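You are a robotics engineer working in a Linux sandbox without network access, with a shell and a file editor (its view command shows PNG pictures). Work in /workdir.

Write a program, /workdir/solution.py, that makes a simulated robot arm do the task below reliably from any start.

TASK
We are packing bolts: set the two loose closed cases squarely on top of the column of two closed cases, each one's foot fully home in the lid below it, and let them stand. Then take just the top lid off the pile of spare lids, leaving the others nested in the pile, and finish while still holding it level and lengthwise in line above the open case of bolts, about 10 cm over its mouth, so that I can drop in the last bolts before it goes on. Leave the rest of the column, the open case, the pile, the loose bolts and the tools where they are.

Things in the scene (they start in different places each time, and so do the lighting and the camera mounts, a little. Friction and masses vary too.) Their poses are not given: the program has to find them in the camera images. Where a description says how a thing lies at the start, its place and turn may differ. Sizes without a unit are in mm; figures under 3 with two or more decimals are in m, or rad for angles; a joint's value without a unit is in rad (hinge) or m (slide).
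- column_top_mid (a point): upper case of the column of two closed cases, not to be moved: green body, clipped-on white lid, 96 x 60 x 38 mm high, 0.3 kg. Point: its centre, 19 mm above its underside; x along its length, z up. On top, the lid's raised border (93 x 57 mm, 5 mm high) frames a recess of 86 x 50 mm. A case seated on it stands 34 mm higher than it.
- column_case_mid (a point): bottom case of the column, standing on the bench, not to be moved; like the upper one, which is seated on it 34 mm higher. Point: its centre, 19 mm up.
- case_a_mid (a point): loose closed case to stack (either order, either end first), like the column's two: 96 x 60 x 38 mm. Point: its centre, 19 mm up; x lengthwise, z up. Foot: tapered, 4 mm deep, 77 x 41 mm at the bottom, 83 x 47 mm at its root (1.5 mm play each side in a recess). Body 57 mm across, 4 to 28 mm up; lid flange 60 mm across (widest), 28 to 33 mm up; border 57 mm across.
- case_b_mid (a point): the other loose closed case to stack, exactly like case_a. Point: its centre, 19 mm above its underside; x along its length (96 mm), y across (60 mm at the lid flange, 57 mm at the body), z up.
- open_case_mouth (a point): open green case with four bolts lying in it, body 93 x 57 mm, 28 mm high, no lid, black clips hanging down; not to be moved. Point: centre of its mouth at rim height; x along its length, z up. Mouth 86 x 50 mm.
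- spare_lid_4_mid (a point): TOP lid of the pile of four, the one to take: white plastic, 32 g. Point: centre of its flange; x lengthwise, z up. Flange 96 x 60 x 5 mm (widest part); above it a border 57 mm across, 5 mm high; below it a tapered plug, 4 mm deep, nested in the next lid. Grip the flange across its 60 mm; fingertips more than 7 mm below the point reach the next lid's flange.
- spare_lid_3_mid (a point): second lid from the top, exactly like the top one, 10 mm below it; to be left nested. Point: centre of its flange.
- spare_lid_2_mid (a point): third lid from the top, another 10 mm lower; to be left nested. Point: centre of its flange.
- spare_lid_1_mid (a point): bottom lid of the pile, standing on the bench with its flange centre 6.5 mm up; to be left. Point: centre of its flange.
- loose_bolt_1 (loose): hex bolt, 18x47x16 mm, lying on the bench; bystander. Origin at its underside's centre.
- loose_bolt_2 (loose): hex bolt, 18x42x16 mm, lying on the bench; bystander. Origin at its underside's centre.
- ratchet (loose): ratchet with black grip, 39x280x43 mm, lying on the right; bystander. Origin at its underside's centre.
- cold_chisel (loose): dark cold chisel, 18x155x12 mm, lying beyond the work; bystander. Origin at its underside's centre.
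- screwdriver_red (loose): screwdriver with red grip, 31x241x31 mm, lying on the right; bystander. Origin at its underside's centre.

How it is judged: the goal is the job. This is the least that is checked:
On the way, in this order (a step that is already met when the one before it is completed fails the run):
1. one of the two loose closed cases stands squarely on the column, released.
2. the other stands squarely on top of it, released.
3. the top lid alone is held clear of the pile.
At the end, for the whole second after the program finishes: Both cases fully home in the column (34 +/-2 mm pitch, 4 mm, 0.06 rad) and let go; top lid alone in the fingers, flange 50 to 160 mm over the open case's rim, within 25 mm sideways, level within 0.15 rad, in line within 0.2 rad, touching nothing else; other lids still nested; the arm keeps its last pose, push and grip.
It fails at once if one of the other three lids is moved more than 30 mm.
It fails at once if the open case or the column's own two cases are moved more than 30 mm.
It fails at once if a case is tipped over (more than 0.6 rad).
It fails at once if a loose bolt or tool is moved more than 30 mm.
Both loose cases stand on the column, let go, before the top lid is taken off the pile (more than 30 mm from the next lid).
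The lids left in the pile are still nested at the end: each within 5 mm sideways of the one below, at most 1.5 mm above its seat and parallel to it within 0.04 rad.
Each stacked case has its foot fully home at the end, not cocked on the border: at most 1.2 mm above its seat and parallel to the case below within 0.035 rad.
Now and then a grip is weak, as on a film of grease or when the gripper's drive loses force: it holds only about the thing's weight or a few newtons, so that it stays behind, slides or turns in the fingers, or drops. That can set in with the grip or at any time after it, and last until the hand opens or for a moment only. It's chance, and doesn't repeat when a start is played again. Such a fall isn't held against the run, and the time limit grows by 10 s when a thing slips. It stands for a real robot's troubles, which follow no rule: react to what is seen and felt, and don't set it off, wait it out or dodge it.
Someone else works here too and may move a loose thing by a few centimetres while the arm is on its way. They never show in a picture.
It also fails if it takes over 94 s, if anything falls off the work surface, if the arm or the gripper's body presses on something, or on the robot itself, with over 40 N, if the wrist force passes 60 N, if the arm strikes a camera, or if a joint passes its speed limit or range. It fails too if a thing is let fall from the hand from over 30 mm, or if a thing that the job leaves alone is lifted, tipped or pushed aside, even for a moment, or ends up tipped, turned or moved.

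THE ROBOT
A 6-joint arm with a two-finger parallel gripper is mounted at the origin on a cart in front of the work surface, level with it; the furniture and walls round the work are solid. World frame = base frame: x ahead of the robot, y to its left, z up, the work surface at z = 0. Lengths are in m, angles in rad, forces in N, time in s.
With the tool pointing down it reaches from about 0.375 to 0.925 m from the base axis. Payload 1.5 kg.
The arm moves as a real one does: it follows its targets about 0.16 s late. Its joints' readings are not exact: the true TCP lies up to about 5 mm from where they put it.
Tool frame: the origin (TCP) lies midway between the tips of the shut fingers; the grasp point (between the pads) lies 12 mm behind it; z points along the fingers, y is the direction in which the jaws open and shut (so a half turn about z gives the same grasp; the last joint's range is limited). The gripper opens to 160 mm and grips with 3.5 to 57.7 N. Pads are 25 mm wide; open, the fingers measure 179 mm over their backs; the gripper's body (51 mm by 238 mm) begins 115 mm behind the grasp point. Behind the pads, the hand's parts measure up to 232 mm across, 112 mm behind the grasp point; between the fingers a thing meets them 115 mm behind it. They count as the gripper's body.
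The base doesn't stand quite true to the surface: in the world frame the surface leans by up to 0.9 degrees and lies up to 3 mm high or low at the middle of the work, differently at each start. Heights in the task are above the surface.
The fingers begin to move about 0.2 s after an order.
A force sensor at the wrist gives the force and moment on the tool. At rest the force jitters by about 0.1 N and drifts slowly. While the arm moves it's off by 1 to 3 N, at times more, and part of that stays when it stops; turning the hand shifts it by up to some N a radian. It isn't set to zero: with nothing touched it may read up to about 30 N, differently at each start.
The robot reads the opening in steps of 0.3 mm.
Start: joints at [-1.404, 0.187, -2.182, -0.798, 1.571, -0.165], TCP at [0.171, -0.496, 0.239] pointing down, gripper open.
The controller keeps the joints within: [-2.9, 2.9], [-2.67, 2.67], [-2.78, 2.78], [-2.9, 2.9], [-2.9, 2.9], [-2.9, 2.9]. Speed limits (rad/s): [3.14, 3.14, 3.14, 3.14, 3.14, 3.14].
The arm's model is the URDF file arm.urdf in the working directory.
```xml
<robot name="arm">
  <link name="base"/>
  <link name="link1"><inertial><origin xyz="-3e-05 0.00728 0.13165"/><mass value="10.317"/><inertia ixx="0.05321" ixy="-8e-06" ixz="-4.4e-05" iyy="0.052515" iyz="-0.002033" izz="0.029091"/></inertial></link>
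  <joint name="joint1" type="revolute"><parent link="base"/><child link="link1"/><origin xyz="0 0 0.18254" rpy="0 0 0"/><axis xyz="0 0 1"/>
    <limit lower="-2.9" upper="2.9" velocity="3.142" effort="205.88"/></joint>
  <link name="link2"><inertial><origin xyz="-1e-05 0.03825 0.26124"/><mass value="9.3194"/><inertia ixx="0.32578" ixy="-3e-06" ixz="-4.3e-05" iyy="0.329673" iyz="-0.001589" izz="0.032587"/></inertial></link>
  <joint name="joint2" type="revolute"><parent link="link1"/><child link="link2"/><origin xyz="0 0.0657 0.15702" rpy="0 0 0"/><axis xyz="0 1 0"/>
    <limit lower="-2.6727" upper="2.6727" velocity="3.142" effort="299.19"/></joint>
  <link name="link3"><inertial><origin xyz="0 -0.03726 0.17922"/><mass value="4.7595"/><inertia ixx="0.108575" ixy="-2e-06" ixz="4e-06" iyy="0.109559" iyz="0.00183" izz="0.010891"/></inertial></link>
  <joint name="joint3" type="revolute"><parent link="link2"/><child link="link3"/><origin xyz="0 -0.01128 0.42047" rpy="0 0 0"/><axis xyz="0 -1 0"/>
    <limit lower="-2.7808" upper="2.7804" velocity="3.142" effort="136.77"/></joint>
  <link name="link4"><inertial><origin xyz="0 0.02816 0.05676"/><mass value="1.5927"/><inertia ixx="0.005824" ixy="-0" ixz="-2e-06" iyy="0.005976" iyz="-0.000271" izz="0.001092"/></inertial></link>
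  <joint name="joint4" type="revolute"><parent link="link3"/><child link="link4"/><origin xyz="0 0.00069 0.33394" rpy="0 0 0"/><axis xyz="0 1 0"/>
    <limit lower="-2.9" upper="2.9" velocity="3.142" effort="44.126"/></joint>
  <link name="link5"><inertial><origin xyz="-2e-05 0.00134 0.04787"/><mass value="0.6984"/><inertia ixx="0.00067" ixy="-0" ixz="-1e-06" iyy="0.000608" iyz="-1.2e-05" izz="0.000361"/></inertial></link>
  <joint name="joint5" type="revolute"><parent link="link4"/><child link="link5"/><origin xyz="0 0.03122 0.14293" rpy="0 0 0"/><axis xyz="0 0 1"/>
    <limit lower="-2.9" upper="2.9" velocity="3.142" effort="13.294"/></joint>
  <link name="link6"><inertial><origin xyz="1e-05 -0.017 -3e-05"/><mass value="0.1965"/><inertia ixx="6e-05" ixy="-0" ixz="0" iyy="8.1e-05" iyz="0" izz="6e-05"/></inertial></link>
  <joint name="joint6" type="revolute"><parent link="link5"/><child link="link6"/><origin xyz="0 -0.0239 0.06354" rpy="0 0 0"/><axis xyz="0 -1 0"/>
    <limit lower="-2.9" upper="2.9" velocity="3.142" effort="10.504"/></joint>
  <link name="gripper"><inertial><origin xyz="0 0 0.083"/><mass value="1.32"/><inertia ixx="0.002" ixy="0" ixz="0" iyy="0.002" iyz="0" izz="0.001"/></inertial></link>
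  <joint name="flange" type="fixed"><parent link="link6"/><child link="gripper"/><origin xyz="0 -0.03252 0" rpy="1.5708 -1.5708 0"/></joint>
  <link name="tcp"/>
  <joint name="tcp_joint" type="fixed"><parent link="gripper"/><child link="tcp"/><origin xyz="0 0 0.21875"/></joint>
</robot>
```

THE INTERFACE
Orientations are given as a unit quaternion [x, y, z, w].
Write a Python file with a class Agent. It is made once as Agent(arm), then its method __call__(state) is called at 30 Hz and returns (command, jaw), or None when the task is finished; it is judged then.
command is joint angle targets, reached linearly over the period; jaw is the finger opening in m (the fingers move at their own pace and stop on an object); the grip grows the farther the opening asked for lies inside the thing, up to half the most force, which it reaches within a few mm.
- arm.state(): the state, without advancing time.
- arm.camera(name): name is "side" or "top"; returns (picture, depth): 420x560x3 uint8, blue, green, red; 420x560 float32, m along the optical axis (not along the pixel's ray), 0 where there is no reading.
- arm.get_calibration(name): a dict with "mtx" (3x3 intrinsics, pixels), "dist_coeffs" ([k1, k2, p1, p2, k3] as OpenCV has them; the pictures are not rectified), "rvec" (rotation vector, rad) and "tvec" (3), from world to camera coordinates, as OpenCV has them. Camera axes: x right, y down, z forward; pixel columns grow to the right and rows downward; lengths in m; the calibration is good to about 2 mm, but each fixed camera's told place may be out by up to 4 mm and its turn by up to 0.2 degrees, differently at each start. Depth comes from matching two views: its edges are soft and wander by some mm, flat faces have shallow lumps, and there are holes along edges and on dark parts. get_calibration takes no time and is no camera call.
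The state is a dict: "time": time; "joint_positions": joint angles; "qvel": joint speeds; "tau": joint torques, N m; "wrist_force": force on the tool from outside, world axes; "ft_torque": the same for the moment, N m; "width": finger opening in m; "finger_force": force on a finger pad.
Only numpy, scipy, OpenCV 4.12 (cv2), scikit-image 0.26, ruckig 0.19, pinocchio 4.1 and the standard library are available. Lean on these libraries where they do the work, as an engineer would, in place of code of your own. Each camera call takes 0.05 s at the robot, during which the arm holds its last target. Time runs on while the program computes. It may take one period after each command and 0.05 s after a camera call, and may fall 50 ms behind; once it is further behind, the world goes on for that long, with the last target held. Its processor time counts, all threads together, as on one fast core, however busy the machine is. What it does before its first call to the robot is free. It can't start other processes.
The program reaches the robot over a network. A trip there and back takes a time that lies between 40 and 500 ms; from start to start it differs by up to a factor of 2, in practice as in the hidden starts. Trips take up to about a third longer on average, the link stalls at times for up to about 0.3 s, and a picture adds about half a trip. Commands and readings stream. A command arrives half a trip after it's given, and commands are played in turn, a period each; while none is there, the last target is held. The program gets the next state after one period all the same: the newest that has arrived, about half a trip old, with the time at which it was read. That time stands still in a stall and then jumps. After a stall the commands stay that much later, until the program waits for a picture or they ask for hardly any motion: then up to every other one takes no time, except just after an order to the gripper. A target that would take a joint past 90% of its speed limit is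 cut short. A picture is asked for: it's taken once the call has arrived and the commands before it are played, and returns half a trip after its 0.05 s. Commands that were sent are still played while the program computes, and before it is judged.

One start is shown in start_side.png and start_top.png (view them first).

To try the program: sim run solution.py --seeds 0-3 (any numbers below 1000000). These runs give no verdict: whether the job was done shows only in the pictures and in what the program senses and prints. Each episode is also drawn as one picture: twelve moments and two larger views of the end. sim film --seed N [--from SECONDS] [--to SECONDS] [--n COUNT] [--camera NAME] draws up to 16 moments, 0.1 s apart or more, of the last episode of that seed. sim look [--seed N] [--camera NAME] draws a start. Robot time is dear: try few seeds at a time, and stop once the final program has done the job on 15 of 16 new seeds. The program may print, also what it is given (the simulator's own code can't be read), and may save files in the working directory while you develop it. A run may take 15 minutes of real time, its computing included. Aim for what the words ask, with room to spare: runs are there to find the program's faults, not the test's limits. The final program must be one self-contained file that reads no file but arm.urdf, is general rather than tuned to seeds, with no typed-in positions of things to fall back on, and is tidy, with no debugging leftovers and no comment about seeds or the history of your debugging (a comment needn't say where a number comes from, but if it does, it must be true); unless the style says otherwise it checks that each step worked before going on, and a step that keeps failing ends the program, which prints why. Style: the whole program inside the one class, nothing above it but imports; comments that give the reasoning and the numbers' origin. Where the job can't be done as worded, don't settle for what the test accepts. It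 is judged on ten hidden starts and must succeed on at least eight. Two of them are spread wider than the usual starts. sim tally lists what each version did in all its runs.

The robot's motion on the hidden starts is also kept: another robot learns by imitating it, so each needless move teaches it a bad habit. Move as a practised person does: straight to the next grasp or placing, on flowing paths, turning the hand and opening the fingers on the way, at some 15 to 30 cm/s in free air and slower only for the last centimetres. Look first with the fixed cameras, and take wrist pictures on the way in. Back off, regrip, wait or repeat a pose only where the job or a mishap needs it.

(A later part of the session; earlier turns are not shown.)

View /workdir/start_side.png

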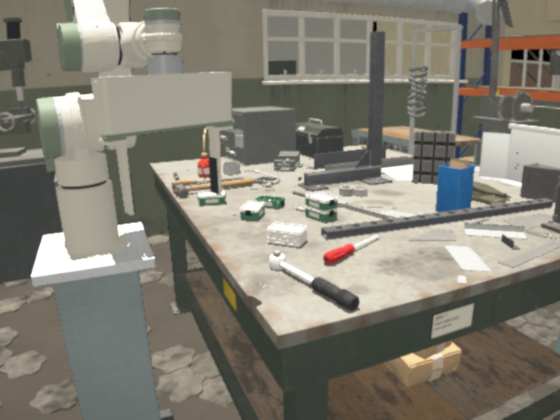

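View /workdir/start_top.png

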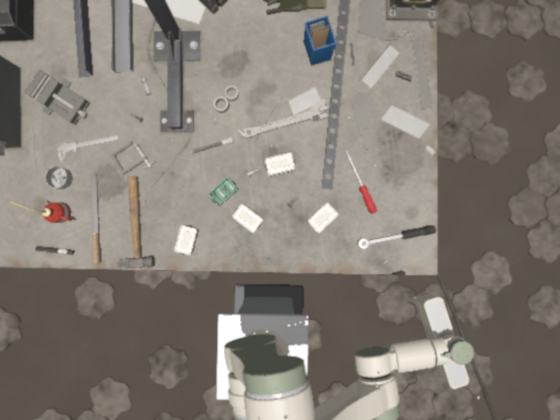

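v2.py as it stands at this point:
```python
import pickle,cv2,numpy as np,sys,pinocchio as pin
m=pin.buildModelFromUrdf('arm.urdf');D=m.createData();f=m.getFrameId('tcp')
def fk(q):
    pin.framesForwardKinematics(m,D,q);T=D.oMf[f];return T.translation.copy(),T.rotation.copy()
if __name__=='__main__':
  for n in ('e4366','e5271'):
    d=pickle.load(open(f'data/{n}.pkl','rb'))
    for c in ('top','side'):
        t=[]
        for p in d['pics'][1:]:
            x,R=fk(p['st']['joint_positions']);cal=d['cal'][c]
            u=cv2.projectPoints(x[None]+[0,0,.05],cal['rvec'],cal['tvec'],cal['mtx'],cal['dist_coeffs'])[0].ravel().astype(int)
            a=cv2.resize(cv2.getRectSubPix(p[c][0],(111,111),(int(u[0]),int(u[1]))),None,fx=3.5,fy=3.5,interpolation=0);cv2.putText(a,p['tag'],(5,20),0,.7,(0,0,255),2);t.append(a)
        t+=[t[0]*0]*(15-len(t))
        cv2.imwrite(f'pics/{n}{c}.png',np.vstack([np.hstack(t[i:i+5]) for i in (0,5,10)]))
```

```bash
cd /workdir; cat > l.py <<'E'
from v2 import *
np.set_printoptions(linewidth=220,precision=1,suppress=True)
for n in ('e4366','e5271'):
    d=pickle.load(open(f'data/{n}.pkl','rb'));print(n,[(p['tag'],round(p['st']['time'],1)) for p in d['pics']])
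    F0=d['log'][0][0]['wrist_force'];M0=d['log'][0][0]['ft_torque']
    for i,(s,q,x,j) in enumerate(d['log']):
        if i%(6 if n=='e4366' else 9)==0:
            p,R=fk(s['joint_positions'])
            print('%.2f'%s['time'],x[:3]*1e3,(p-x[:3])*1e3,(s['joint_positions']-q)*1e3,s['wrist_force']-F0,(s['ft_torque']-M0)*100,'%.1f %.1f'%(s['width']*1e3,s['finger_force']))
E
python l.py > l.txt; head -165 l.txt | sed 's/  */ /g'
```

```bash
cd /workdir; sleep 2; grep -A200 e5271 l.txt | sed 's/  */ /g'
```

```text
e4366 [('start', 0.3), ('h150', 4.4), ('h65', 6.3), ('down', 8.3), ('grip', 10.1), ('lift', 12.1), ('over', 15.0), ('turn', 17.5), ('turn', 20.0), ('low', 22.5), ('touch', 25.9), ('open', 27.1), ('up', 28.9), ('h', 31.7), ('h', 34.5)]
0.00 [ 170.1 -490.6 233.7] [-0. -0. 0.] [-0.1 1.7 14.9 27.3 0.1 -0. ] [0. 0. 0.] [0. 0. 0.] 159.9 0.0
0.59 [ 172. -488.7 233.3] [-2.1 -1.3 -0. ] [-4.5 2.2 10.8 17.4 -0. -0.8] [ 0. -0.4 0.8] [-1.6 2.1 -0.8] 159.9 0.0
0.79 [ 181.3 -479.7 231.7] [-10.5 -8.2 0.6] [-23.1 7.6 16.4 13.1 -0.1 -4.3] [-0.3 -0.6 0.4] [-1.4 1.3 0.3] 137.8 0.0
0.99 [ 201.2 -460.4 228.1] [-22.6 -21.3 3.7] [-53. 15. 37.4 23.4 -0.1 -11.3] [-0.2 -0.2 0.4] [-1.2 3.9 0.9] 102.7 0.0
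1.19 [ 233. -429.6 222.4] [-36.4 -35.4 6.6] [-91.2 17.6 53.2 35.7 -0.1 -23.5] [-1.2 -1.4 0.7] [-0.7 3.6 0.1] 100.2 0.0
1.39 [ 275.7 -388.2 214.7] [-49.9 -48.8 9.2] [-134.6 9. 55.6 46.2 -0.1 -41.7] [-0.2 -1.2 -1.1] [ 0.4 3.9 -0.4] 99.9 0.0
1.58 [ 327. -338.4 205.5] [-62.8 -61.8 11.8] [-181.2 -13.9 40.5 53.5 -0.1 -63.9] [-0.6 0.7 -0. ] [ 1.2 4.3 -0.3] 99.9 0.0
1.79 [ 383.7 -283.5 195.3] [-68. -67.5 13.8] [-203.9 -48.4 3. 48.5 -0.1 -76.6] [-0.6 -0.4 -0.6] [ 3.5 5.3 -0.6] 99.9 0.0
1.99 [ 441.7 -227.2 184.9] [-70.8 -69.8 14. ] [-208.2 -78.7 -44. 32.7 0. -76.5] [-1.5 0.7 -0.7] [ 5.3 3. -0.4] 99.9 0.0
2.19 [ 497. -173.6 175. ] [-68.9 -67.1 13. ] [-188.3 -95.1 -86.8 8. 0.2 -61.7] [-0. 1.4 0.1] [ 7.4 1.5 -1.2] 99.9 0.0
2.39 [ 545.8 -126.3 166.2] [-61.9 -59.9 11.4] [-152.8 -95.5 -112.1 -16. 0.3 -40.1] [-0.8 0.9 -0.3] [10.8 1.7 -0.5] 99.9 0.0
2.59 [585. -88.2 159.2] [-50.6 -48.9 9.3] [-112.3 -83.2 -114.6 -31.8 0.3 -20.6] [0.5 1. 0.2] [12.3 1.1 -1.3] 99.9 0.0
2.79 [612.9 -61.3 154.2] [-37.2 -35. 6.2] [-74.1 -62.8 -96.3 -33.2 0.4 -7.9] [ 0.4 0.8 -2. ] [14.2 1.4 -2.2] 99.9 0.0
2.99 [629. -45.6 151.3] [-23.1 -20.5 3.1] [-41.3 -38.7 -64.7 -25. 0.4 -1.9] [1.1 0.3 0.1] [14.6 1.4 -1.7] 99.9 0.0
3.19 [635.3 -39.5 150.1] [-10.6 -8.5 0.8] [-17. -16.9 -30.5 -12.3 0.4 -0.1] [ 0.2 0.7 -0.1] [14.3 3. -2.7] 99.9 0.0
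3.39 [636. -38.8 150. ] [-2.5 -2. 0.1] [-4. -3.8 -7.3 -3.1 0.3 0. ] [0.6 0.5 0.2] [13.3 3.5 -2.4] 99.9 0.0
3.59 [636. -38.8 150. ] [-0.5 -0.5 0. ] [-1. -0.8 -1.4 -0.5 0. 0. ] [0.3 0.1 0. ] [11.9 6.2 -0.9] 99.9 0.0
3.79 [636. -38.8 150. ] [-0.2 -0.3 0.1] [-0.6 -0.4 -0.5 -0.1 -0. 0.1] [0.2 0.3 0.1] [12.3 6.1 -1.4] 99.9 0.0
3.99 [636. -38.8 150. ] [-0.1 -0.1 0. ] [-0.2 -0.1 -0.2 -0. -0. 0. ] [0.2 0.3 0. ] [12.1 6.8 -2.1] 99.9 0.0
4.46 [636. -38.8 148.4] [-0. -0. 1.6] [-0. -3.3 1. 4.4 -0. 0.1] [-0. 0.2 0.5] [ 9.6 6.6 -1.8] 99.9 0.0
4.66 [636. -38.8 132.2] [ 0.2 -0. 16.9] [ 0.1 -34.9 10.5 45.3 -0. 0. ] [0. 0.5 0.7] [10.8 8.9 -2.2] 99.9 0.0
4.86 [636. -38.8 102.2] [ 1.1 -0.2 35.8] [ 0.1 -76. 16.3 89.6 -0. 0.1] [0.8 0.5 0.1] [11.2 5.7 -2.5] 99.9 0.0
5.06 [636. -38.8 75.4] [ 0.2 -0. 34.7] [ 0.1 -78.6 8.9 88.2 0. 0. ] [-0.3 0.4 -0.4] [10.3 5.1 -2.2] 99.9 0.0
5.26 [636. -38.8 65.2] [-0.8 0.1 15.2] [ -0. -36.9 2.2 43.4 -0. 0. ] [ 0.5 0.7 -0.3] [11.1 5.4 -2.2] 99.9 0.0
5.45 [636. -38.8 65. ] [-0.6 0.1 1.5] [ 0. -4.7 0.6 8.4 -0. 0. ] [ 0. 0.4 -0.7] [11.1 5.1 -2.5] 99.9 0.0
5.66 [636. -38.8 65. ] [ 0.7 -0.1 1.1] [ 0. -1.5 0.8 0.4 -0. 0. ] [0.1 0.6 0.3] [10.9 6.1 -2.1] 99.9 0.0
5.85 [636. -38.8 65. ] [ 0.4 -0. 0.7] [ 0.1 -1. 0.2 0. -0. 0. ] [-0.2 0.2 0.2] [10.9 5.7 -2.8] 99.9 0.0
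6.06 [636. -38.8 65. ] [ 0.1 -0. 0.2] [ 0. -0.3 0.1 0. -0. 0. ] [-0.2 0.3 0.4] [10.3 6.8 -3.5] 99.9 0.0
6.53 [636. -38.8 60.6] [0. 0. 4.4] [ 0. -10.4 -0. 10.2 -0. 0. ] [0.4 0.5 0.2] [10.2 6.7 -1.3] 99.9 0.0
6.73 [636. -38.8 45.8] [ 0.5 -0.1 16.6] [ 0.1 -38.6 -1.1 35.9 -0. 0. ] [0.6 0.6 0.2] [11. 6.2 -2.8] 99.9 0.0
6.92 [636. -38.8 27.3] [-0.2 0.1 22.5] [ 0.1 -54.4 -4.9 49.7 -0. 0. ] [0.5 0.6 1.2] [11.8 6.6 -3.5] 99.9 0.0
7.13 [636. -38.8 15.8] [-0.9 0.2 14.6] [ 0. -36.9 -5.4 33.9 -0. 0. ] [0.8 0.5 0.1] [ 9.4 5.4 -2.4] 99.9 0.0
7.33 [636. -38.8 14. ] [-0.7 0.1 3.3] [ 0. -9.3 -1.7 9.8 -0. 0. ] [-0.2 0.8 -0.9] [12.3 5.5 -2.8] 99.9 0.0
7.53 [636. -38.8 14. ] [0.1 0. 0.5] [ 0. -1.1 0. 0.9 -0. 0. ] [0.3 0.4 0.1] [12.7 6. -2. ] 99.9 0.0
7.73 [636. -38.8 14. ] [ 0.4 -0. 0.6] [ 0.1 -0.9 0.2 -0. -0. 0. ] [ 0. 0.5 -0.1] [11.1 6.4 -2.7] 99.9 0.0
7.93 [636. -38.8 14. ] [ 0.2 -0. 0.3] [ 0. -0.3 0.1 -0. -0. -0. ] [-0.2 0.3 0.1] [10.4 6.4 -2. ] 99.9 0.0
8.40 [636. -38.8 14. ] [0.1 0. 0.1] [ 0.1 -0. 0.2 -0. -0. -0. ] [ 0. 0.6 -0.1] [10.8 6.1 -2.4] 99.9 0.0
8.60 [636. -38.8 14. ] [0.1 0. 0.1] [ 0.1 -0. 0.2 -0. -0. -0. ] [-0. 0.4 0.1] [10.2 5.4 -2.8] 96.8 0.0
8.80 [636. -38.8 14. ] [-0.1 -0.5 0. ] [-0.2 -0. -0. -0.1 -1.3 0.3] [ 0.3 -2.6 -0.5] [ -6.4 -26.8 -5.7] 60.0 15.3
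9.00 [636. -38.8 14. ] [ 0.1 -0. 0.1] [ 0.2 -0. 0.1 -0.1 -0.4 0.1] [0.1 0.6 0.2] [ 3.8 11.9 -3. ] 59.7 28.8
9.20 [636. -38.8 14. ] [ 0.1 -0. 0.1] [ 0. -0. 0.1 -0.1 -0.1 0. ] [-0.2 0.9 0.4] [10.8 15.8 -3.3] 59.7 28.8
9.39 [636. -38.8 14. ] [ 0.1 -0. 0.1] [ 0.1 -0. 0.1 -0. -0.2 0. ] [0.2 0.7 0.5] [ 9. 15.2 -3.2] 59.7 28.8
9.60 [636. -38.8 14. ] [ 0.1 -0. 0.1] [ 0.1 -0. 0.1 -0. -0.2 0. ] [-0.1 0.6 0.3] [ 9.3 15. -2.1] 59.7 28.8
9.80 [636. -38.8 14. ] [ 0.1 -0. 0. ] [ 0.1 0.1 0.2 -0.1 -0.2 0. ] [0.1 0.6 0.4] [ 8.8 14.7 -2.4] 59.7 28.8
10.28 [636. -38.8 23.2] [ 0.1 -0. -9.1] [ 0.1 22.4 3.4 -19.2 -0.2 0. ] [-0. 0.9 0.5] [ 9.1 16.7 -3.2] 59.7 28.8
10.48 [636. -38.8 53.9] [ -2.1 0.4 -36.7] [ 0. 85. 6.4 -72. 0. -0. ] [-0.7 0.6 -5. ] [14.2 15. -1.5] 59.7 28.8
10.68 [636. -38.8 92.3] [ -0.4 0.1 -47.8] [ 0.1 111.2 -1.4 -110.9 0.1 -0. ] [ 0.5 1.1 -4.1] [13.4 6.7 -1. ] 59.7 28.8
10.88 [636. -38.8 116.2] [ -0. 0.1 -33.6] [ 0.1 75.8 -10.2 -87. 0. -0. ] [-0.6 -0.1 -2.1] [13.8 9.3 -2.2] 59.7 28.8
11.08 [636. -38.8 120. ] [ 0.3 0. -7.7] [ 0.1 17.7 -5.8 -27.5 -0. -0. ] [-0.1 0.4 -1.3] [14.2 11.1 -2.2] 59.7 28.8
11.28 [636. -38.8 120. ] [-0.5 0.2 -1. ] [ 0.1 1.4 -1.9 -2.9 0. -0. ] [-0.3 1. -2.3] [13.3 8.8 -2.5] 59.7 28.8
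11.48 [636. -38.8 120. ] [-0.7 0.2 -1.2] [ 0.1 1.4 -0.8 -0.3 0. -0. ] [ 0.1 0.5 -2.8] [14.7 8.4 -3.1] 59.7 28.8
11.68 [636. -38.8 120. ] [-0.3 0.1 -0.6] [ 0. 0.8 -0.3 0. 0. -0. ] [-0.1 0.1 -3.2] [15.3 10.2 -1.6] 59.7 28.8
12.16 [635.5 -38.9 120. ] [ 0.5 0.2 -0. ] [ 0.4 0.8 1.8 1.1 0. -2.2] [ 0.1 0.4 -3. ] [13. 11.1 -1.3] 59.7 28.8
12.36 [628.5 -40.7 120. ] [7.5 1.9 0.2] [ 5.4 9.6 24. 14.2 0. -27.4] [ 0.4 0.6 -3. ] [13.3 9.3 -0.4] 59.7 28.8
12.56 [610.3 -45.4 120. ] [20.4 5.6 0.2] [ 15.7 26.2 64.5 38. 0.1 -76.2] [ 0.6 0.5 -3. ] [14.1 4.7 -1.5] 59.7 28.8
12.76 [580.7 -52.9 120. ] [34.2 8.8 0.3] [ 27.3 42.1 105.7 63. 0.2 -127.9] [ 1.1 0.3 -2.4] [14.1 3.6 -2. ] 59.7 28.8
12.96 [543.5 -62.4 120. ] [44.9 11.3 0.7] [ 39.3 51. 134.3 81.9 0.2 -163.8] [ 1.3 0.1 -2.8] [14.1 2.7 -1.4] 59.7 28.8
13.16 [504.2 -72.5 120. ] [49.7 12.3 1. ] [ 49.2 50.8 144.2 91.4 0.3 -176.1] [ 1.5 0.4 -3.1] [15.8 4. 0.1] 59.7 28.8
13.36 [469. -81.5 120. ] [47.3 11.3 1.5] [ 52.7 41.7 132.8 87.9 0.1 -159.7] [ 0.3 0.5 -3.7] [11.9 5. -1.3] 59.7 28.8
13.56 [443. -88.1 120. ] [37.1 8.4 1.8] [ 45.8 26.7 101.5 70.8 0. -119.3] [-0. 0.1 -2.9] [10.1 5. -0.6] 59.7 28.8
13.76 [428.7 -91.8 120. ] [22.8 4.6 2. ] [ 29.6 11.8 60.7 44.2 -0. -69.4] [-0.3 -0.8 -3.5] [8. 7.7 1. ] 59.7 28.8
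13.96 [424.7 -92.8 120. ] [9.2 1.2 1.8] [ 11.1 1.8 23.1 16.7 -0. -25.3] [-0.3 0.4 -2.6] [ 6.5 5.3 -0.1] 59.7 28.8
14.15 [424.6 -92.8 120. ] [2. 0. 0.6] [ 1.8 -0.2 4.5 3. 0.1 -4.3] [ 0.2 -0.1 -2.9] [6.9 4. 0.7] 59.7 28.8
14.36 [424.6 -92.8 120. ] [ 0.7 -0.1 0.4] [ 0.5 -0.2 1.3 0.2 0.2 -0.3] [ 0.2 -0.2 -2.8] [ 7.7 -0.5 0.3] 59.7 28.8
14.56 [424.6 -92.8 120. ] [0.3 0. 0.2] [ 0.3 -0.2 0.4 0. 0.2 0. ] [ 0.4 -0.2 -3.1] [ 8.7 -0.4 -0.6] 59.7 28.8
14.76 [424.6 -92.8 120. ] [0.2 0. 0.1] [ 0.1 -0.2 0.2 0. 0.2 -0.1] [ 0.3 -0.1 -3.1] [ 7.6 -0.7 -0.4] 59.7 28.8
15.23 [424.6 -92.8 120. ] [ 0.1 -0. 0.1] [ -0. -0.2 0. -0. 0. -23.2] [ 0.3 -0. -3. ] [7.8 0.4 0.5] 59.7 28.8
15.43 [424.6 -92.8 120. ] [ 0.1 -0. 0.1] [ -0. -0.2 0. -0. 0. -101.2] [ 0.3 -0. -2.6] [ 8.5 -0.7 0.9] 59.7 28.8
15.63 [424.6 -92.8 120. ] [ 0.1 -0. 0.1] [ 0. -0.2 0. -0. 0. -192.3] [-0.2 0.1 -2.8] [ 6.6 -1.3 0.4] 59.7 28.8
15.83 [424.6 -92.8 120. ] [ 0.1 -0. 0.1] [ -0. -0.2 0. -0. 0. -243.4] [-0.1 0.1 -2.5] [ 4.1 -3.1 1.5] 59.7 28.8
16.03 [424.6 -92.8 120. ] [ 0.1 -0. 0.1] [ -0. -0.2 0. -0. 0.1 -230. ] [-0.1 -0.9 -2.6] [ 2.6 -3.8 -0. ] 59.7 28.8
16.23 [424.6 -92.8 120. ] [ 0.1 -0. 0.1] [ -0. -0.2 0. -0. 0.1 -158. ] [ 0.4 -1.1 -2.7] [-0.3 -3.2 -0.3] 59.7 28.8
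16.43 [424.6 -92.8 120. ] [ 0.1 -0. 0.1] [ 0. -0.2 0. -0.1 0.1 -64.2] [-0.2 -0.4 -3.1] [-3.4 -2.6 -0.8] 59.7 28.8
16.63 [424.6 -92.8 120. ] [ 0.1 -0. 0.1] [ -0. -0.2 0. -0.1 0.1 -10.6] [-0.8 -0.1 -2.8] [-3. -3.1 0.8] 59.7 28.8
16.79 [424.6 -92.8 120. ] [ 0.1 -0. 0.1] [-0. -0.3 0. -0.1 0.1 -1.6] [-0.3 -0.7 -3.1] [-1.8 -3.2 -0.8] 59.7 28.8
17.02 [424.6 -92.8 120. ] [ 0. -0. 0.] [ 0. -0. 0. -0.1 -0. -0. ] [-0.5 -0.6 -3.1] [-1.4 -4.9 1.4] 59.7 28.8
17.19 [424.6 -92.8 120. ] [ 0. -0. 0.] [-0. 0. 0. -0.1 -0. 0.2] [-0.4 -0.7 -3. ] [-3.1 -2.9 0.8] 59.7 28.8
17.73 [424.6 -92.8 120. ] [ 0. -0. 0.] [-0. 0. 0. -0.1 -0. 47. ] [-0.7 -0.6 -3. ] [-3.6 -3. 0.9] 59.7 28.8
17.93 [424.6 -92.8 120. ] [ 0. -0. 0.] [ -0. 0. 0. -0. -0. 203.4] [-0.8 -0.6 -3. ] [-3.5 -3.3 -1. ] 59.7 28.8
18.12 [424.6 -92.8 120. ] [ 0. -0. 0.] [ -0. 0. 0. -0. -0. 385.4] [-0.2 -0.1 -2.8] [ 0.8 -3.2 -0.2] 59.7 28.8
18.32 [424.6 -92.8 120. ] [ 0. -0. 0.] [ 0. 0. 0. -0. -0. 487.5] [ 0.7 -0.2 -2.4] [ 3. -2. -0.3] 59.7 28.8
18.52 [424.6 -92.8 120. ] [-0. -0. -0.] [ -0. 0. 0. 0. -0.1 460.7] [ 0.5 1.1 -4.7] [ 8.1 -1. 0.1] 59.7 28.7
18.72 [424.6 -92.8 120. ] [-0. -0. -0.] [ -0. 0. 0. -0. -0.1 330. ] [ 0.6 0.6 -3.1] [10.9 2.3 -0.5] 59.7 28.8
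18.93 [424.6 -92.8 120. ] [-0. -0. -0.] [ 0. 0. 0. 0. -0.2 129.1] [ 0.2 0.5 -3.5] [13.4 6.2 0. ] 59.7 28.8
18.97 [424.6 -92.8 120. ] [-0. -0. -0.] [-0. 0. -0. 0. -0.2 96.1] [ 0.3 1.1 -3.3] [14.1 6.2 0.5] 59.7 28.8
19.32 [424.6 -92.8 120. ] [-0. -0.1 -0. ] [-0. 0. -0. 0. -0.3 2.6] [-0.1 0.8 -2.9] [12.9 7.5 -1.5] 59.7 28.8
19.52 [424.6 -92.8 120. ] [-0. -0.1 -0. ] [ 0. 0. -0. 0. -0.3 0.2] [ 0.4 0.7 -2.9] [13.2 7.7 -1.8] 59.7 28.8
19.73 [424.6 -92.8 120. ] [-0. -0.1 -0. ] [ 0. 0. -0. 0. -0.3 -0.1] [ 0.3 0.4 -3.1] [12.4 8. -2.6] 59.7 28.8
20.19 [424.6 -92.8 119.4] [-0. -0. 0.6] [ -0. -2.6 0.4 3. -0.1 -23.5] [ 0.3 0.7 -3.2] [14.4 8.3 -0.6] 59.7 28.8
20.39 [424.6 -92.8 117. ] [-0. 0. 2.6] [ 0. -11.3 1.8 13. -0. -100.5] [ 0.2 0.7 -3.2] [13.8 7.9 -0.5] 59.7 28.8
20.59 [424.6 -92.8 112.9] [ 0.1 -0. 4.8] [ 0. -21. 3.3 24. -0. -187.9] [ 0.2 0.5 -3. ] [13.4 6.2 -1.8] 59.7 28.8
20.78 [424.6 -92.8 107.9] [ 0.1 -0.1 6.2] [ 0. -27.2 4.1 31. 0. -243.7] [ 0.3 0.7 -3.1] [12.2 5.8 0.1] 59.7 28.8
20.99 [424.6 -92.8 103.6] [ 0.2 -0.1 5.5] [ -0. -24.6 3.6 28.1 0.1 -222.2] [ 0.2 0. -3.1] [10.5 2.9 -1.1] 59.7 28.8
21.19 [424.6 -92.8 100.8] [ 0.2 -0. 3.6] [ -0. -16.3 2.6 19.1 0.2 -151.6] [-0.7 0.1 -2.9] [ 9.6 0.6 -0.5] 59.7 28.8
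21.39 [424.6 -92.8 100. ] [ 0.2 -0. 1.2] [ -0. -5.9 1.5 7.8 0.2 -62.1] [ 0. -0.1 -3.2] [9.1 0.1 1.3] 59.7 28.8
21.59 [424.6 -92.8 100. ] [ 0.2 -0. 0.1] [ -0. -0.4 0.8 1.3 0.2 -10.4] [-0.2 -0.5 -2.8] [8.4 0.6 0.3] 59.7 28.8
21.79 [424.6 -92.8 100. ] [0.2 0. 0.1] [ 0. -0. 0.3 0.1 0.2 -1. ] [-0.1 -0.1 -2.6] [ 7.9 -0.3 0. ] 59.7 28.8
21.99 [424.6 -92.8 100. ] [0.1 0. 0. ] [ 0. -0.1 0.1 0. 0.2 -0.1] [ 0.1 -0.4 -2.7] [7.6 0.4 1.3] 59.7 28.8
22.19 [424.6 -92.8 99.7] [0.1 0. 0.3] [ 0. -1.3 0.2 1.3 0.2 0. ] [-0.1 -0.4 -2.9] [ 7.7 -1. 0.7] 59.7 28.8
22.66 [424.6 -92.8 98.1] [ 0.1 -0. 1.8] [ 0. -7.8 0.8 8.2 0.1 0. ] [ 0.2 -0.3 -2.7] [7.2 0.4 0.2] 59.7 28.8
22.86 [424.6 -92.8 96.5] [0. 0. 2.] [ 0. -9. 0.9 10. 0. 0. ] [-0.1 -0.1 -2.8] [ 7.4 -0.9 -0.2] 59.7 28.8
23.06 [424.6 -92.8 94.9] [ 0. -0. 2.] [-0. -9. 1. 10.1 0. 0. ] [-0.2 -0.4 -2.6] [ 7.8 -0.6 -0.5] 59.7 28.8
23.26 [424.6 -92.8 93.3] [ 0. -0. 2.] [ 0. -9.1 0.9 10.1 0. 0. ] [-0.2 -0.1 -2.8] [ 7.4 -1.1 -0.4] 59.7 28.8
23.45 [424.6 -92.8 91.7] [ 0. -0. 2.1] [ 0. -9.5 0.9 10.4 0. 0. ] [-0.2 -0.2 -2.5] [ 6.6 -1.3 0.6] 59.7 28.8
23.66 [424.6 -92.8 90.1] [ 0. -0. 2.] [ 0. -9.2 0.8 10. 0. 0. ] [-0.3 -0.2 -2.8] [ 6.4 0.1 -0.4] 59.7 28.8
23.86 [424.6 -92.8 88.5] [ 0. -0. 2.] [-0. -9.2 0.8 10. 0. 0. ] [-0.2 -0.3 -2.4] [ 7.1 -1.2 0.6] 59.7 28.8
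24.06 [424.6 -92.8 86.9] [ 0.1 -0. 2. ] [ 0. -9.2 0.8 9.9 0. 0. ] [-0.1 -0.2 -2.4] [ 6.5 -0.4 0.9] 59.7 28.8
24.24 [424.6 -92.8 85.3] [ 0. -0. 2.2] [ 0. -9.9 0.8 10.5 0. 0. ] [ 0.1 0. -2.5] [ 8.1 -0.6 -0.1] 59.7 28.8
24.46 [424.6 -92.8 83.7] [-0. 0. 2.1] [ 0. -9.9 0.7 10.7 0. -0. ] [ 0.3 -0.2 -2.5] [ 7.6 -0.1 1.4] 59.7 28.8
24.66 [424.6 -92.8 82.1] [ 0.1 -0. 2.3] [ 0. -10.5 0.7 11.1 -0. 0. ] [ 0.2 -0.4 -2.4] [8.5 0.8 0.3] 59.7 28.8
24.86 [424.6 -92.8 80.5] [ 0.6 -0.3 2.8] [ 0.1 -10.9 0.9 9.8 -0.3 0.2] [-0.7 0.3 1.3] [ 8.2 16.2 -2.4] 59.7 28.8
25.06 [424.6 -92.8 80.5] [ 1. -0.6 1.7] [ 0.2 -4.2 0.4 0.7 -0.8 0.3] [-2.5 1.4 8. ] [16. 63.5 -3. ] 59.7 28.7
25.25 [424.6 -92.8 80.5] [ 1.1 -0.7 1.2] [ 0.2 -1.3 0.2 -3.1 -1. 0.5] [-3.4 2. 10. ] [23.9 87.9 -5.6] 59.7 28.7
25.46 [424.6 -92.8 80.5] [ 1.1 -0.7 1.3] [ 0.2 -1.2 0.1 -3.4 -1. 0.5] [-3.2 2. 10.1] [22.7 88. -6.1] 59.7 28.7
25.93 [424.6 -92.8 80.5] [ 1.1 -0.7 1.3] [ 0.2 -1.2 0.1 -3.4 -1. 0.5] [-3.1 2.1 10.4] [23. 88.5 -6.5] 59.7 28.7
26.12 [424.6 -92.8 80.5] [ 1. -0.5 1.1] [ 0.1 -1.2 0.3 -2.5 -0.4 -0.2] [-0.4 -0.7 1. ] [-0.6 0.1 4.2] 60.3 0.0
26.32 [424.6 -92.8 80.5] [ 0.3 -0.3 0.2] [-0.2 0.2 0.2 -1.2 -0.4 0. ] [-0.7 -0.2 -0. ] [1.7 1. 1.1] 88.0 0.0
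26.37 [424.6 -92.8 80.5] [ 0.3 -0.2 0.2] [-0. 0.2 0.3 -1. -0.2 0. ] [-0.2 -0.2 -0.4] [ 2.9 -2.6 0.1] 89.1 0.0
26.73 [424.6 -92.8 80.5] [-0. -0.1 -0. ] [-0.1 0.2 0. -0.2 -0.3 0. ] [-0.6 -0.7 -0.3] [ 2.1 -2.1 1.2] 90.0 0.0
27.21 [424.6 -92.8 81.2] [-0.1 -0.1 -0.8] [-0.1 3.3 -0.1 -3.3 -0.3 0. ] [-0.3 -0.8 -0.1] [ 2. -1.6 0.2] 90.0 0.0
27.41 [424.6 -92.8 93.5] [ -0.7 0.1 -13.3] [ -0.2 58.4 -4. -59.8 -0.3 0. ] [-0.4 -0.6 -0.4] [ 1.6 -2.4 1.6] 90.0 0.0
27.61 [424.6 -92.8 120.3] [ -2.1 0.7 -31.6] [ -0.2 136. -18.3 -148.2 -0.3 0. ] [-0.6 -0.8 -1.3] [ 3. -1. 1.] 90.0 0.0
27.81 [424.6 -92.8 147. ] [ -1.7 0.6 -34.3] [ -0.2 142.6 -30.9 -169.4 -0.3 0. ] [-0.2 -1.6 -0.6] [ 1.3 -2.7 -0.2] 90.0 0.0
28.01 [424.6 -92.8 159.3] [ -1.1 0.3 -18.2] [ -0.1 72.7 -23.3 -96.3 -0.3 0. ] [ 0.6 -0.1 0.3] [ 1.5 -1.2 0.7] 90.0 0.0
28.21 [424.6 -92.8 160. ] [-0.9 0.3 -2.4] [ -0. 9. -8. -19.4 -0.4 0. ] [-0.2 -0.5 0.8] [ 2.5 0.1 -0.3] 90.0 0.0
28.36 [424.6 -92.8 160. ] [-1. 0.3 -0.7] [-0.1 0.8 -3.2 -3.4 -0.3 0. ] [-0.2 -0.3 0. ] [ 1.1 -2. 0.2] 90.0 0.0
28.61 [424.6 -92.8 160. ] [-0.6 0.2 -0.6] [-0.1 0.9 -0.9 -0.2 -0.1 0. ] [ 0.1 -0.2 -0.1] [ 2.8 -0.7 -0.3] 90.0 0.0
29.07 [426.6 -90.4 159.8] [-2.1 -2.4 0.1] [-7.1 -2.7 -4. -1. -0. -0.5] [ 0.1 -0.5 0.1] [ 1.5 -3.1 2. ] 90.0 0.0
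29.27 [438.1 -76.8 158.8] [-12.1 -15. 1.5] [-42.6 -18.8 -24.6 -6.9 -0.2 -2.3] [-0.4 -0.9 -0.3] [-2.4 2. -0.4] 90.0 0.0
29.48 [462.7 -47.8 156.7] [-27.4 -32.9 2.6] [-89.7 -42. -61.2 -19.7 -0.2 -0.2] [ 0.4 -0.8 0.2] [-3.1 2.9 1.3] 90.0 0.0
29.68 [498.7 -5.2 153.7] [-41.9 -49.9 3.5] [-124.3 -66.6 -107.5 -40.5 -0.1 12. ] [-1.4 -0.8 0.6] [-1.5 2.5 0. ] 90.0 0.0
29.88 [541.3 45.2 150. ] [-51.3 -61. 3.9] [-133. -86. -151.8 -64.4 -0. 33.2] [-0.8 -1.8 -0. ] [ 0.8 0.9 -1.2] 90.0 0.0
30.07 [583.9 95.6 146.3] [-52.9 -62.7 3.5] [-117.2 -93.7 -177.7 -81.6 0.3 53.5] [ 0.3 -1.5 -1.2] [ 6.1 0.3 -0.9] 90.0 0.0
30.27 [619.9 138.3 143.3] [-46.6 -54.5 2.1] [ -87.7 -86. -172.6 -83.1 0.5 61.1] [ 0. -0.2 0.2] [10.3 -2.5 -1.3] 90.0 0.0
30.48 [644.5 167.3 141.2] [-34. -38.4 0.1] [ -54.9 -63.1 -134. -66.4 0.7 51.3] [-0.1 -0.4 0.4] [13.4 -1.8 -0.1] 90.0 0.0
30.63 [656. 180.9 140.2] [-23.3 -24.8 -1.6] [-33.1 -41.1 -93.2 -46.8 0.7 37. ] [-0.4 0.5 -0.2] [14.8 -1.7 -0.2] 90.0 0.0
30.63 [658. 183.3 140. ] [-25.3 -27.1 -1.4] [ -36.2 -45.4 -102. -51.3 0.7 40.4] [-0.4 0.5 -0.2] [14.8 -1.7 -0.2] 90.0 0.0
31.07 [658. 183.3 140. ] [-4.8 -4.7 -1.2] [ -5.9 -6.9 -17.4 -7.1 0.1 5.9] [-0.3 -0.3 -0.8] [ 5.7 6.5 -1.6] 90.0 0.0
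31.27 [658. 183.3 140. ] [-0.4 -0.5 0.1] [-0.9 -1.1 -2. -1.1 0.3 1. ] [ 0.4 0.3 -0.3] [11.3 3.1 -1.7] 90.0 0.0
31.77 [657.7 182.8 140. ] [0.3 0.4 0. ] [0.6 0.5 1.3 0.7 0. 1. ] [ 0.2 0.4 -0.2] [10.4 2.7 -0.5] 90.0 0.0
31.97 [651.7 172. 140. ] [ 6.3 11.3 -0. ] [15.3 14.1 31. 17. 0. 23.2] [-0.2 0.7 -0.2] [11.1 1.7 -1.7] 90.0 0.0
32.17 [633.5 139.2 140. ] [19.4 37. -0.7] [52.6 43.5 94. 51.5 0.3 77.2] [ 0.3 2. -0.2] [15.8 0.4 -2.9] 90.0 0.0
32.37 [602.4 83.2 140. ] [36.7 66.2 0.2] [102.8 70.3 156.7 85.8 0.3 151.4] [1.3 2. 0.4] [18.3 -1.5 -1.2] 90.0 0.0
32.57 [561.8 10.1 140. ] [50.4 89.4 0.7] [157.7 79.9 182.3 100.9 0.2 224.7] [ 0.7 1.1 -0.4] [17.1 1.2 -1.2] 90.0 0.0
32.77 [517.8 -69.2 140. ] [ 66.7 117.9 1.6] [233.7 82.1 193.3 107.9 1.1 321.6] [1.3 2.8 0.6] [33. -2.9 -1.6] 90.0 0.0
32.97 [ 477.3 -142.3 140. ] [ 67.2 117.2 1.6] [259. 56.9 139.1 79.4 -0.3 349.3] [-0.6 1.2 -0.3] [10.5 5.3 -3.1] 90.0 0.0
33.17 [ 446.2 -198.4 140. ] [55.8 95.7 2. ] [225.4 25.2 69.2 40.2 -0.6 301.8] [ 0.1 -0.2 0. ] [ 6.6 8.3 -1.2] 90.0 0.0
33.37 [ 428. -231.1 140. ] [36.9 62. 2.2] [149.9 4.8 22.1 13. -1. 202.3] [ 0.1 -0.1 -0.7] [ 4.8 10.2 -1.4] 90.0 0.0
33.57 [ 422. -241.9 140. ] [16.8 26.6 2.2] [65.9 -2.7 4.4 2.3 -1.1 92.1] [-1. -0.2 -0.4] [ 3.2 10.6 -3.4] 90.0 0.0
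33.77 [ 421.7 -242.4 140. ] [4.1 4.2 2.2] [12.8 -3.8 1.5 0.3 -1. 21.1] [-0.7 -0.2 0.2] [ 3.9 12.1 -2. ] 90.0 0.0
33.97 [ 421.7 -242.4 140. ] [0.9 0.1 1.4] [ 1.7 -2.7 0.5 0.1 -0.4 2.3] [ 0.1 0.1 -0.3] [ 9.1 8.6 -2.5] 90.0 0.0
34.17 [ 421.7 -242.4 140. ] [0.4 0.4 0.4] [ 1.2 -0.8 0.1 0.1 -0.1 0.1] [-0. 0.2 -0.1] [11.5 7.6 -2.5] 90.0 0.0
e5271 [('start', 0.3), ('h150', 4.3), ('h65', 6.3), ('down', 8.3), ('grip', 10.1), ('lift', 12.1), ('over', 15.3), ('turn', 17.9), ('turn', 20.4), ('low', 22.9), ('touch', 25.7), ('open', 27.0), ('up', 28.8), ('h', 31.6), ('h', 34.4)]
0.00 [ 170.1 -490.6 233.7] [-0. -0. 0.] [-0.1 1.7 14.8 27.1 0.1 -0. ] [0. 0. 0.] [0. 0. 0.] 159.9 0.0
0.57 [ 173.5 -481.6 232.8] [-3.9 -5.9 -1.4] [-9.6 12.9 19.7 16.7 0.1 8.9] [-0.3 0.4 -0.8] [ 6.4 2.1 -1.2] 157.6 0.0
0.87 [ 189.5 -438.3 228.1] [-14.8 -38.8 3.9] [-45.9 55.2 88.3 34. -0. 34.2] [ 0.4 -0.2 -0.9] [-3.6 1.5 0.1] 103.9 0.0
1.17 [ 221.8 -351.1 218.8] [-28.5 -77.4 8.6] [-114.8 101.6 151.9 49.9 -0.1 43.7] [-0.2 0.1 -0.7] [-3.6 1.8 -1.6] 99.9 0.0
1.47 [ 267.8 -226.8 205.5] [ -40.4 -111.2 12.8] [-240.6 107.3 153.8 45. -0.2 -12. ] [ 0. -0.8 -0.7] [-1.1 4.8 -0.6] 99.9 0.0
1.77 [321.1 -82.7 190.1] [ -46.3 -131.5 15.7] [-396.9 -23.2 67.7 86.2 0. -127.2] [-0.3 -0.8 0.9] [ 0.1 0.7 -1.6] 99.9 0.0
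2.07 [373.5 58.9 175. ] [ -44.2 -130.1 16.5] [-398.2 -184.6 -76.1 99.9 0.2 -135.1] [-2. -0.4 0.8] [ 5.3 -2.1 -1.6] 99.9 0.0
2.37 [416.9 176.1 162.4] [ -37.8 -107.8 13.1] [-255.6 -168.9 -167.9 -1.3 0.3 -40.4] [ 0.3 1.5 -0.1] [ 6.7 -1.2 -2.3] 99.9 0.0
2.67 [445.6 253.6 154.2] [-24.9 -70.6 8.9] [-127.5 -106.7 -149.6 -45.6 0.3 13.8] [ 0.2 1.3 -2.9] [ 9.3 -0.6 -2.1] 99.9 0.0
2.97 [458.2 287.8 150.5] [-11.4 -30.6 3.9] [-46.7 -46.8 -74.7 -29.7 0.3 15.4] [-0.1 0.1 -1.4] [ 8.9 -0.8 -2.4] 99.9 0.0
3.27 [460. 292.6 150. ] [-2.1 -4.6 0.6] [ -6.5 -7.5 -12.7 -5.6 0.2 2.9] [-0.6 0.2 -0.5] [ 6.9 -0.6 -2.2] 99.9 0.0
```

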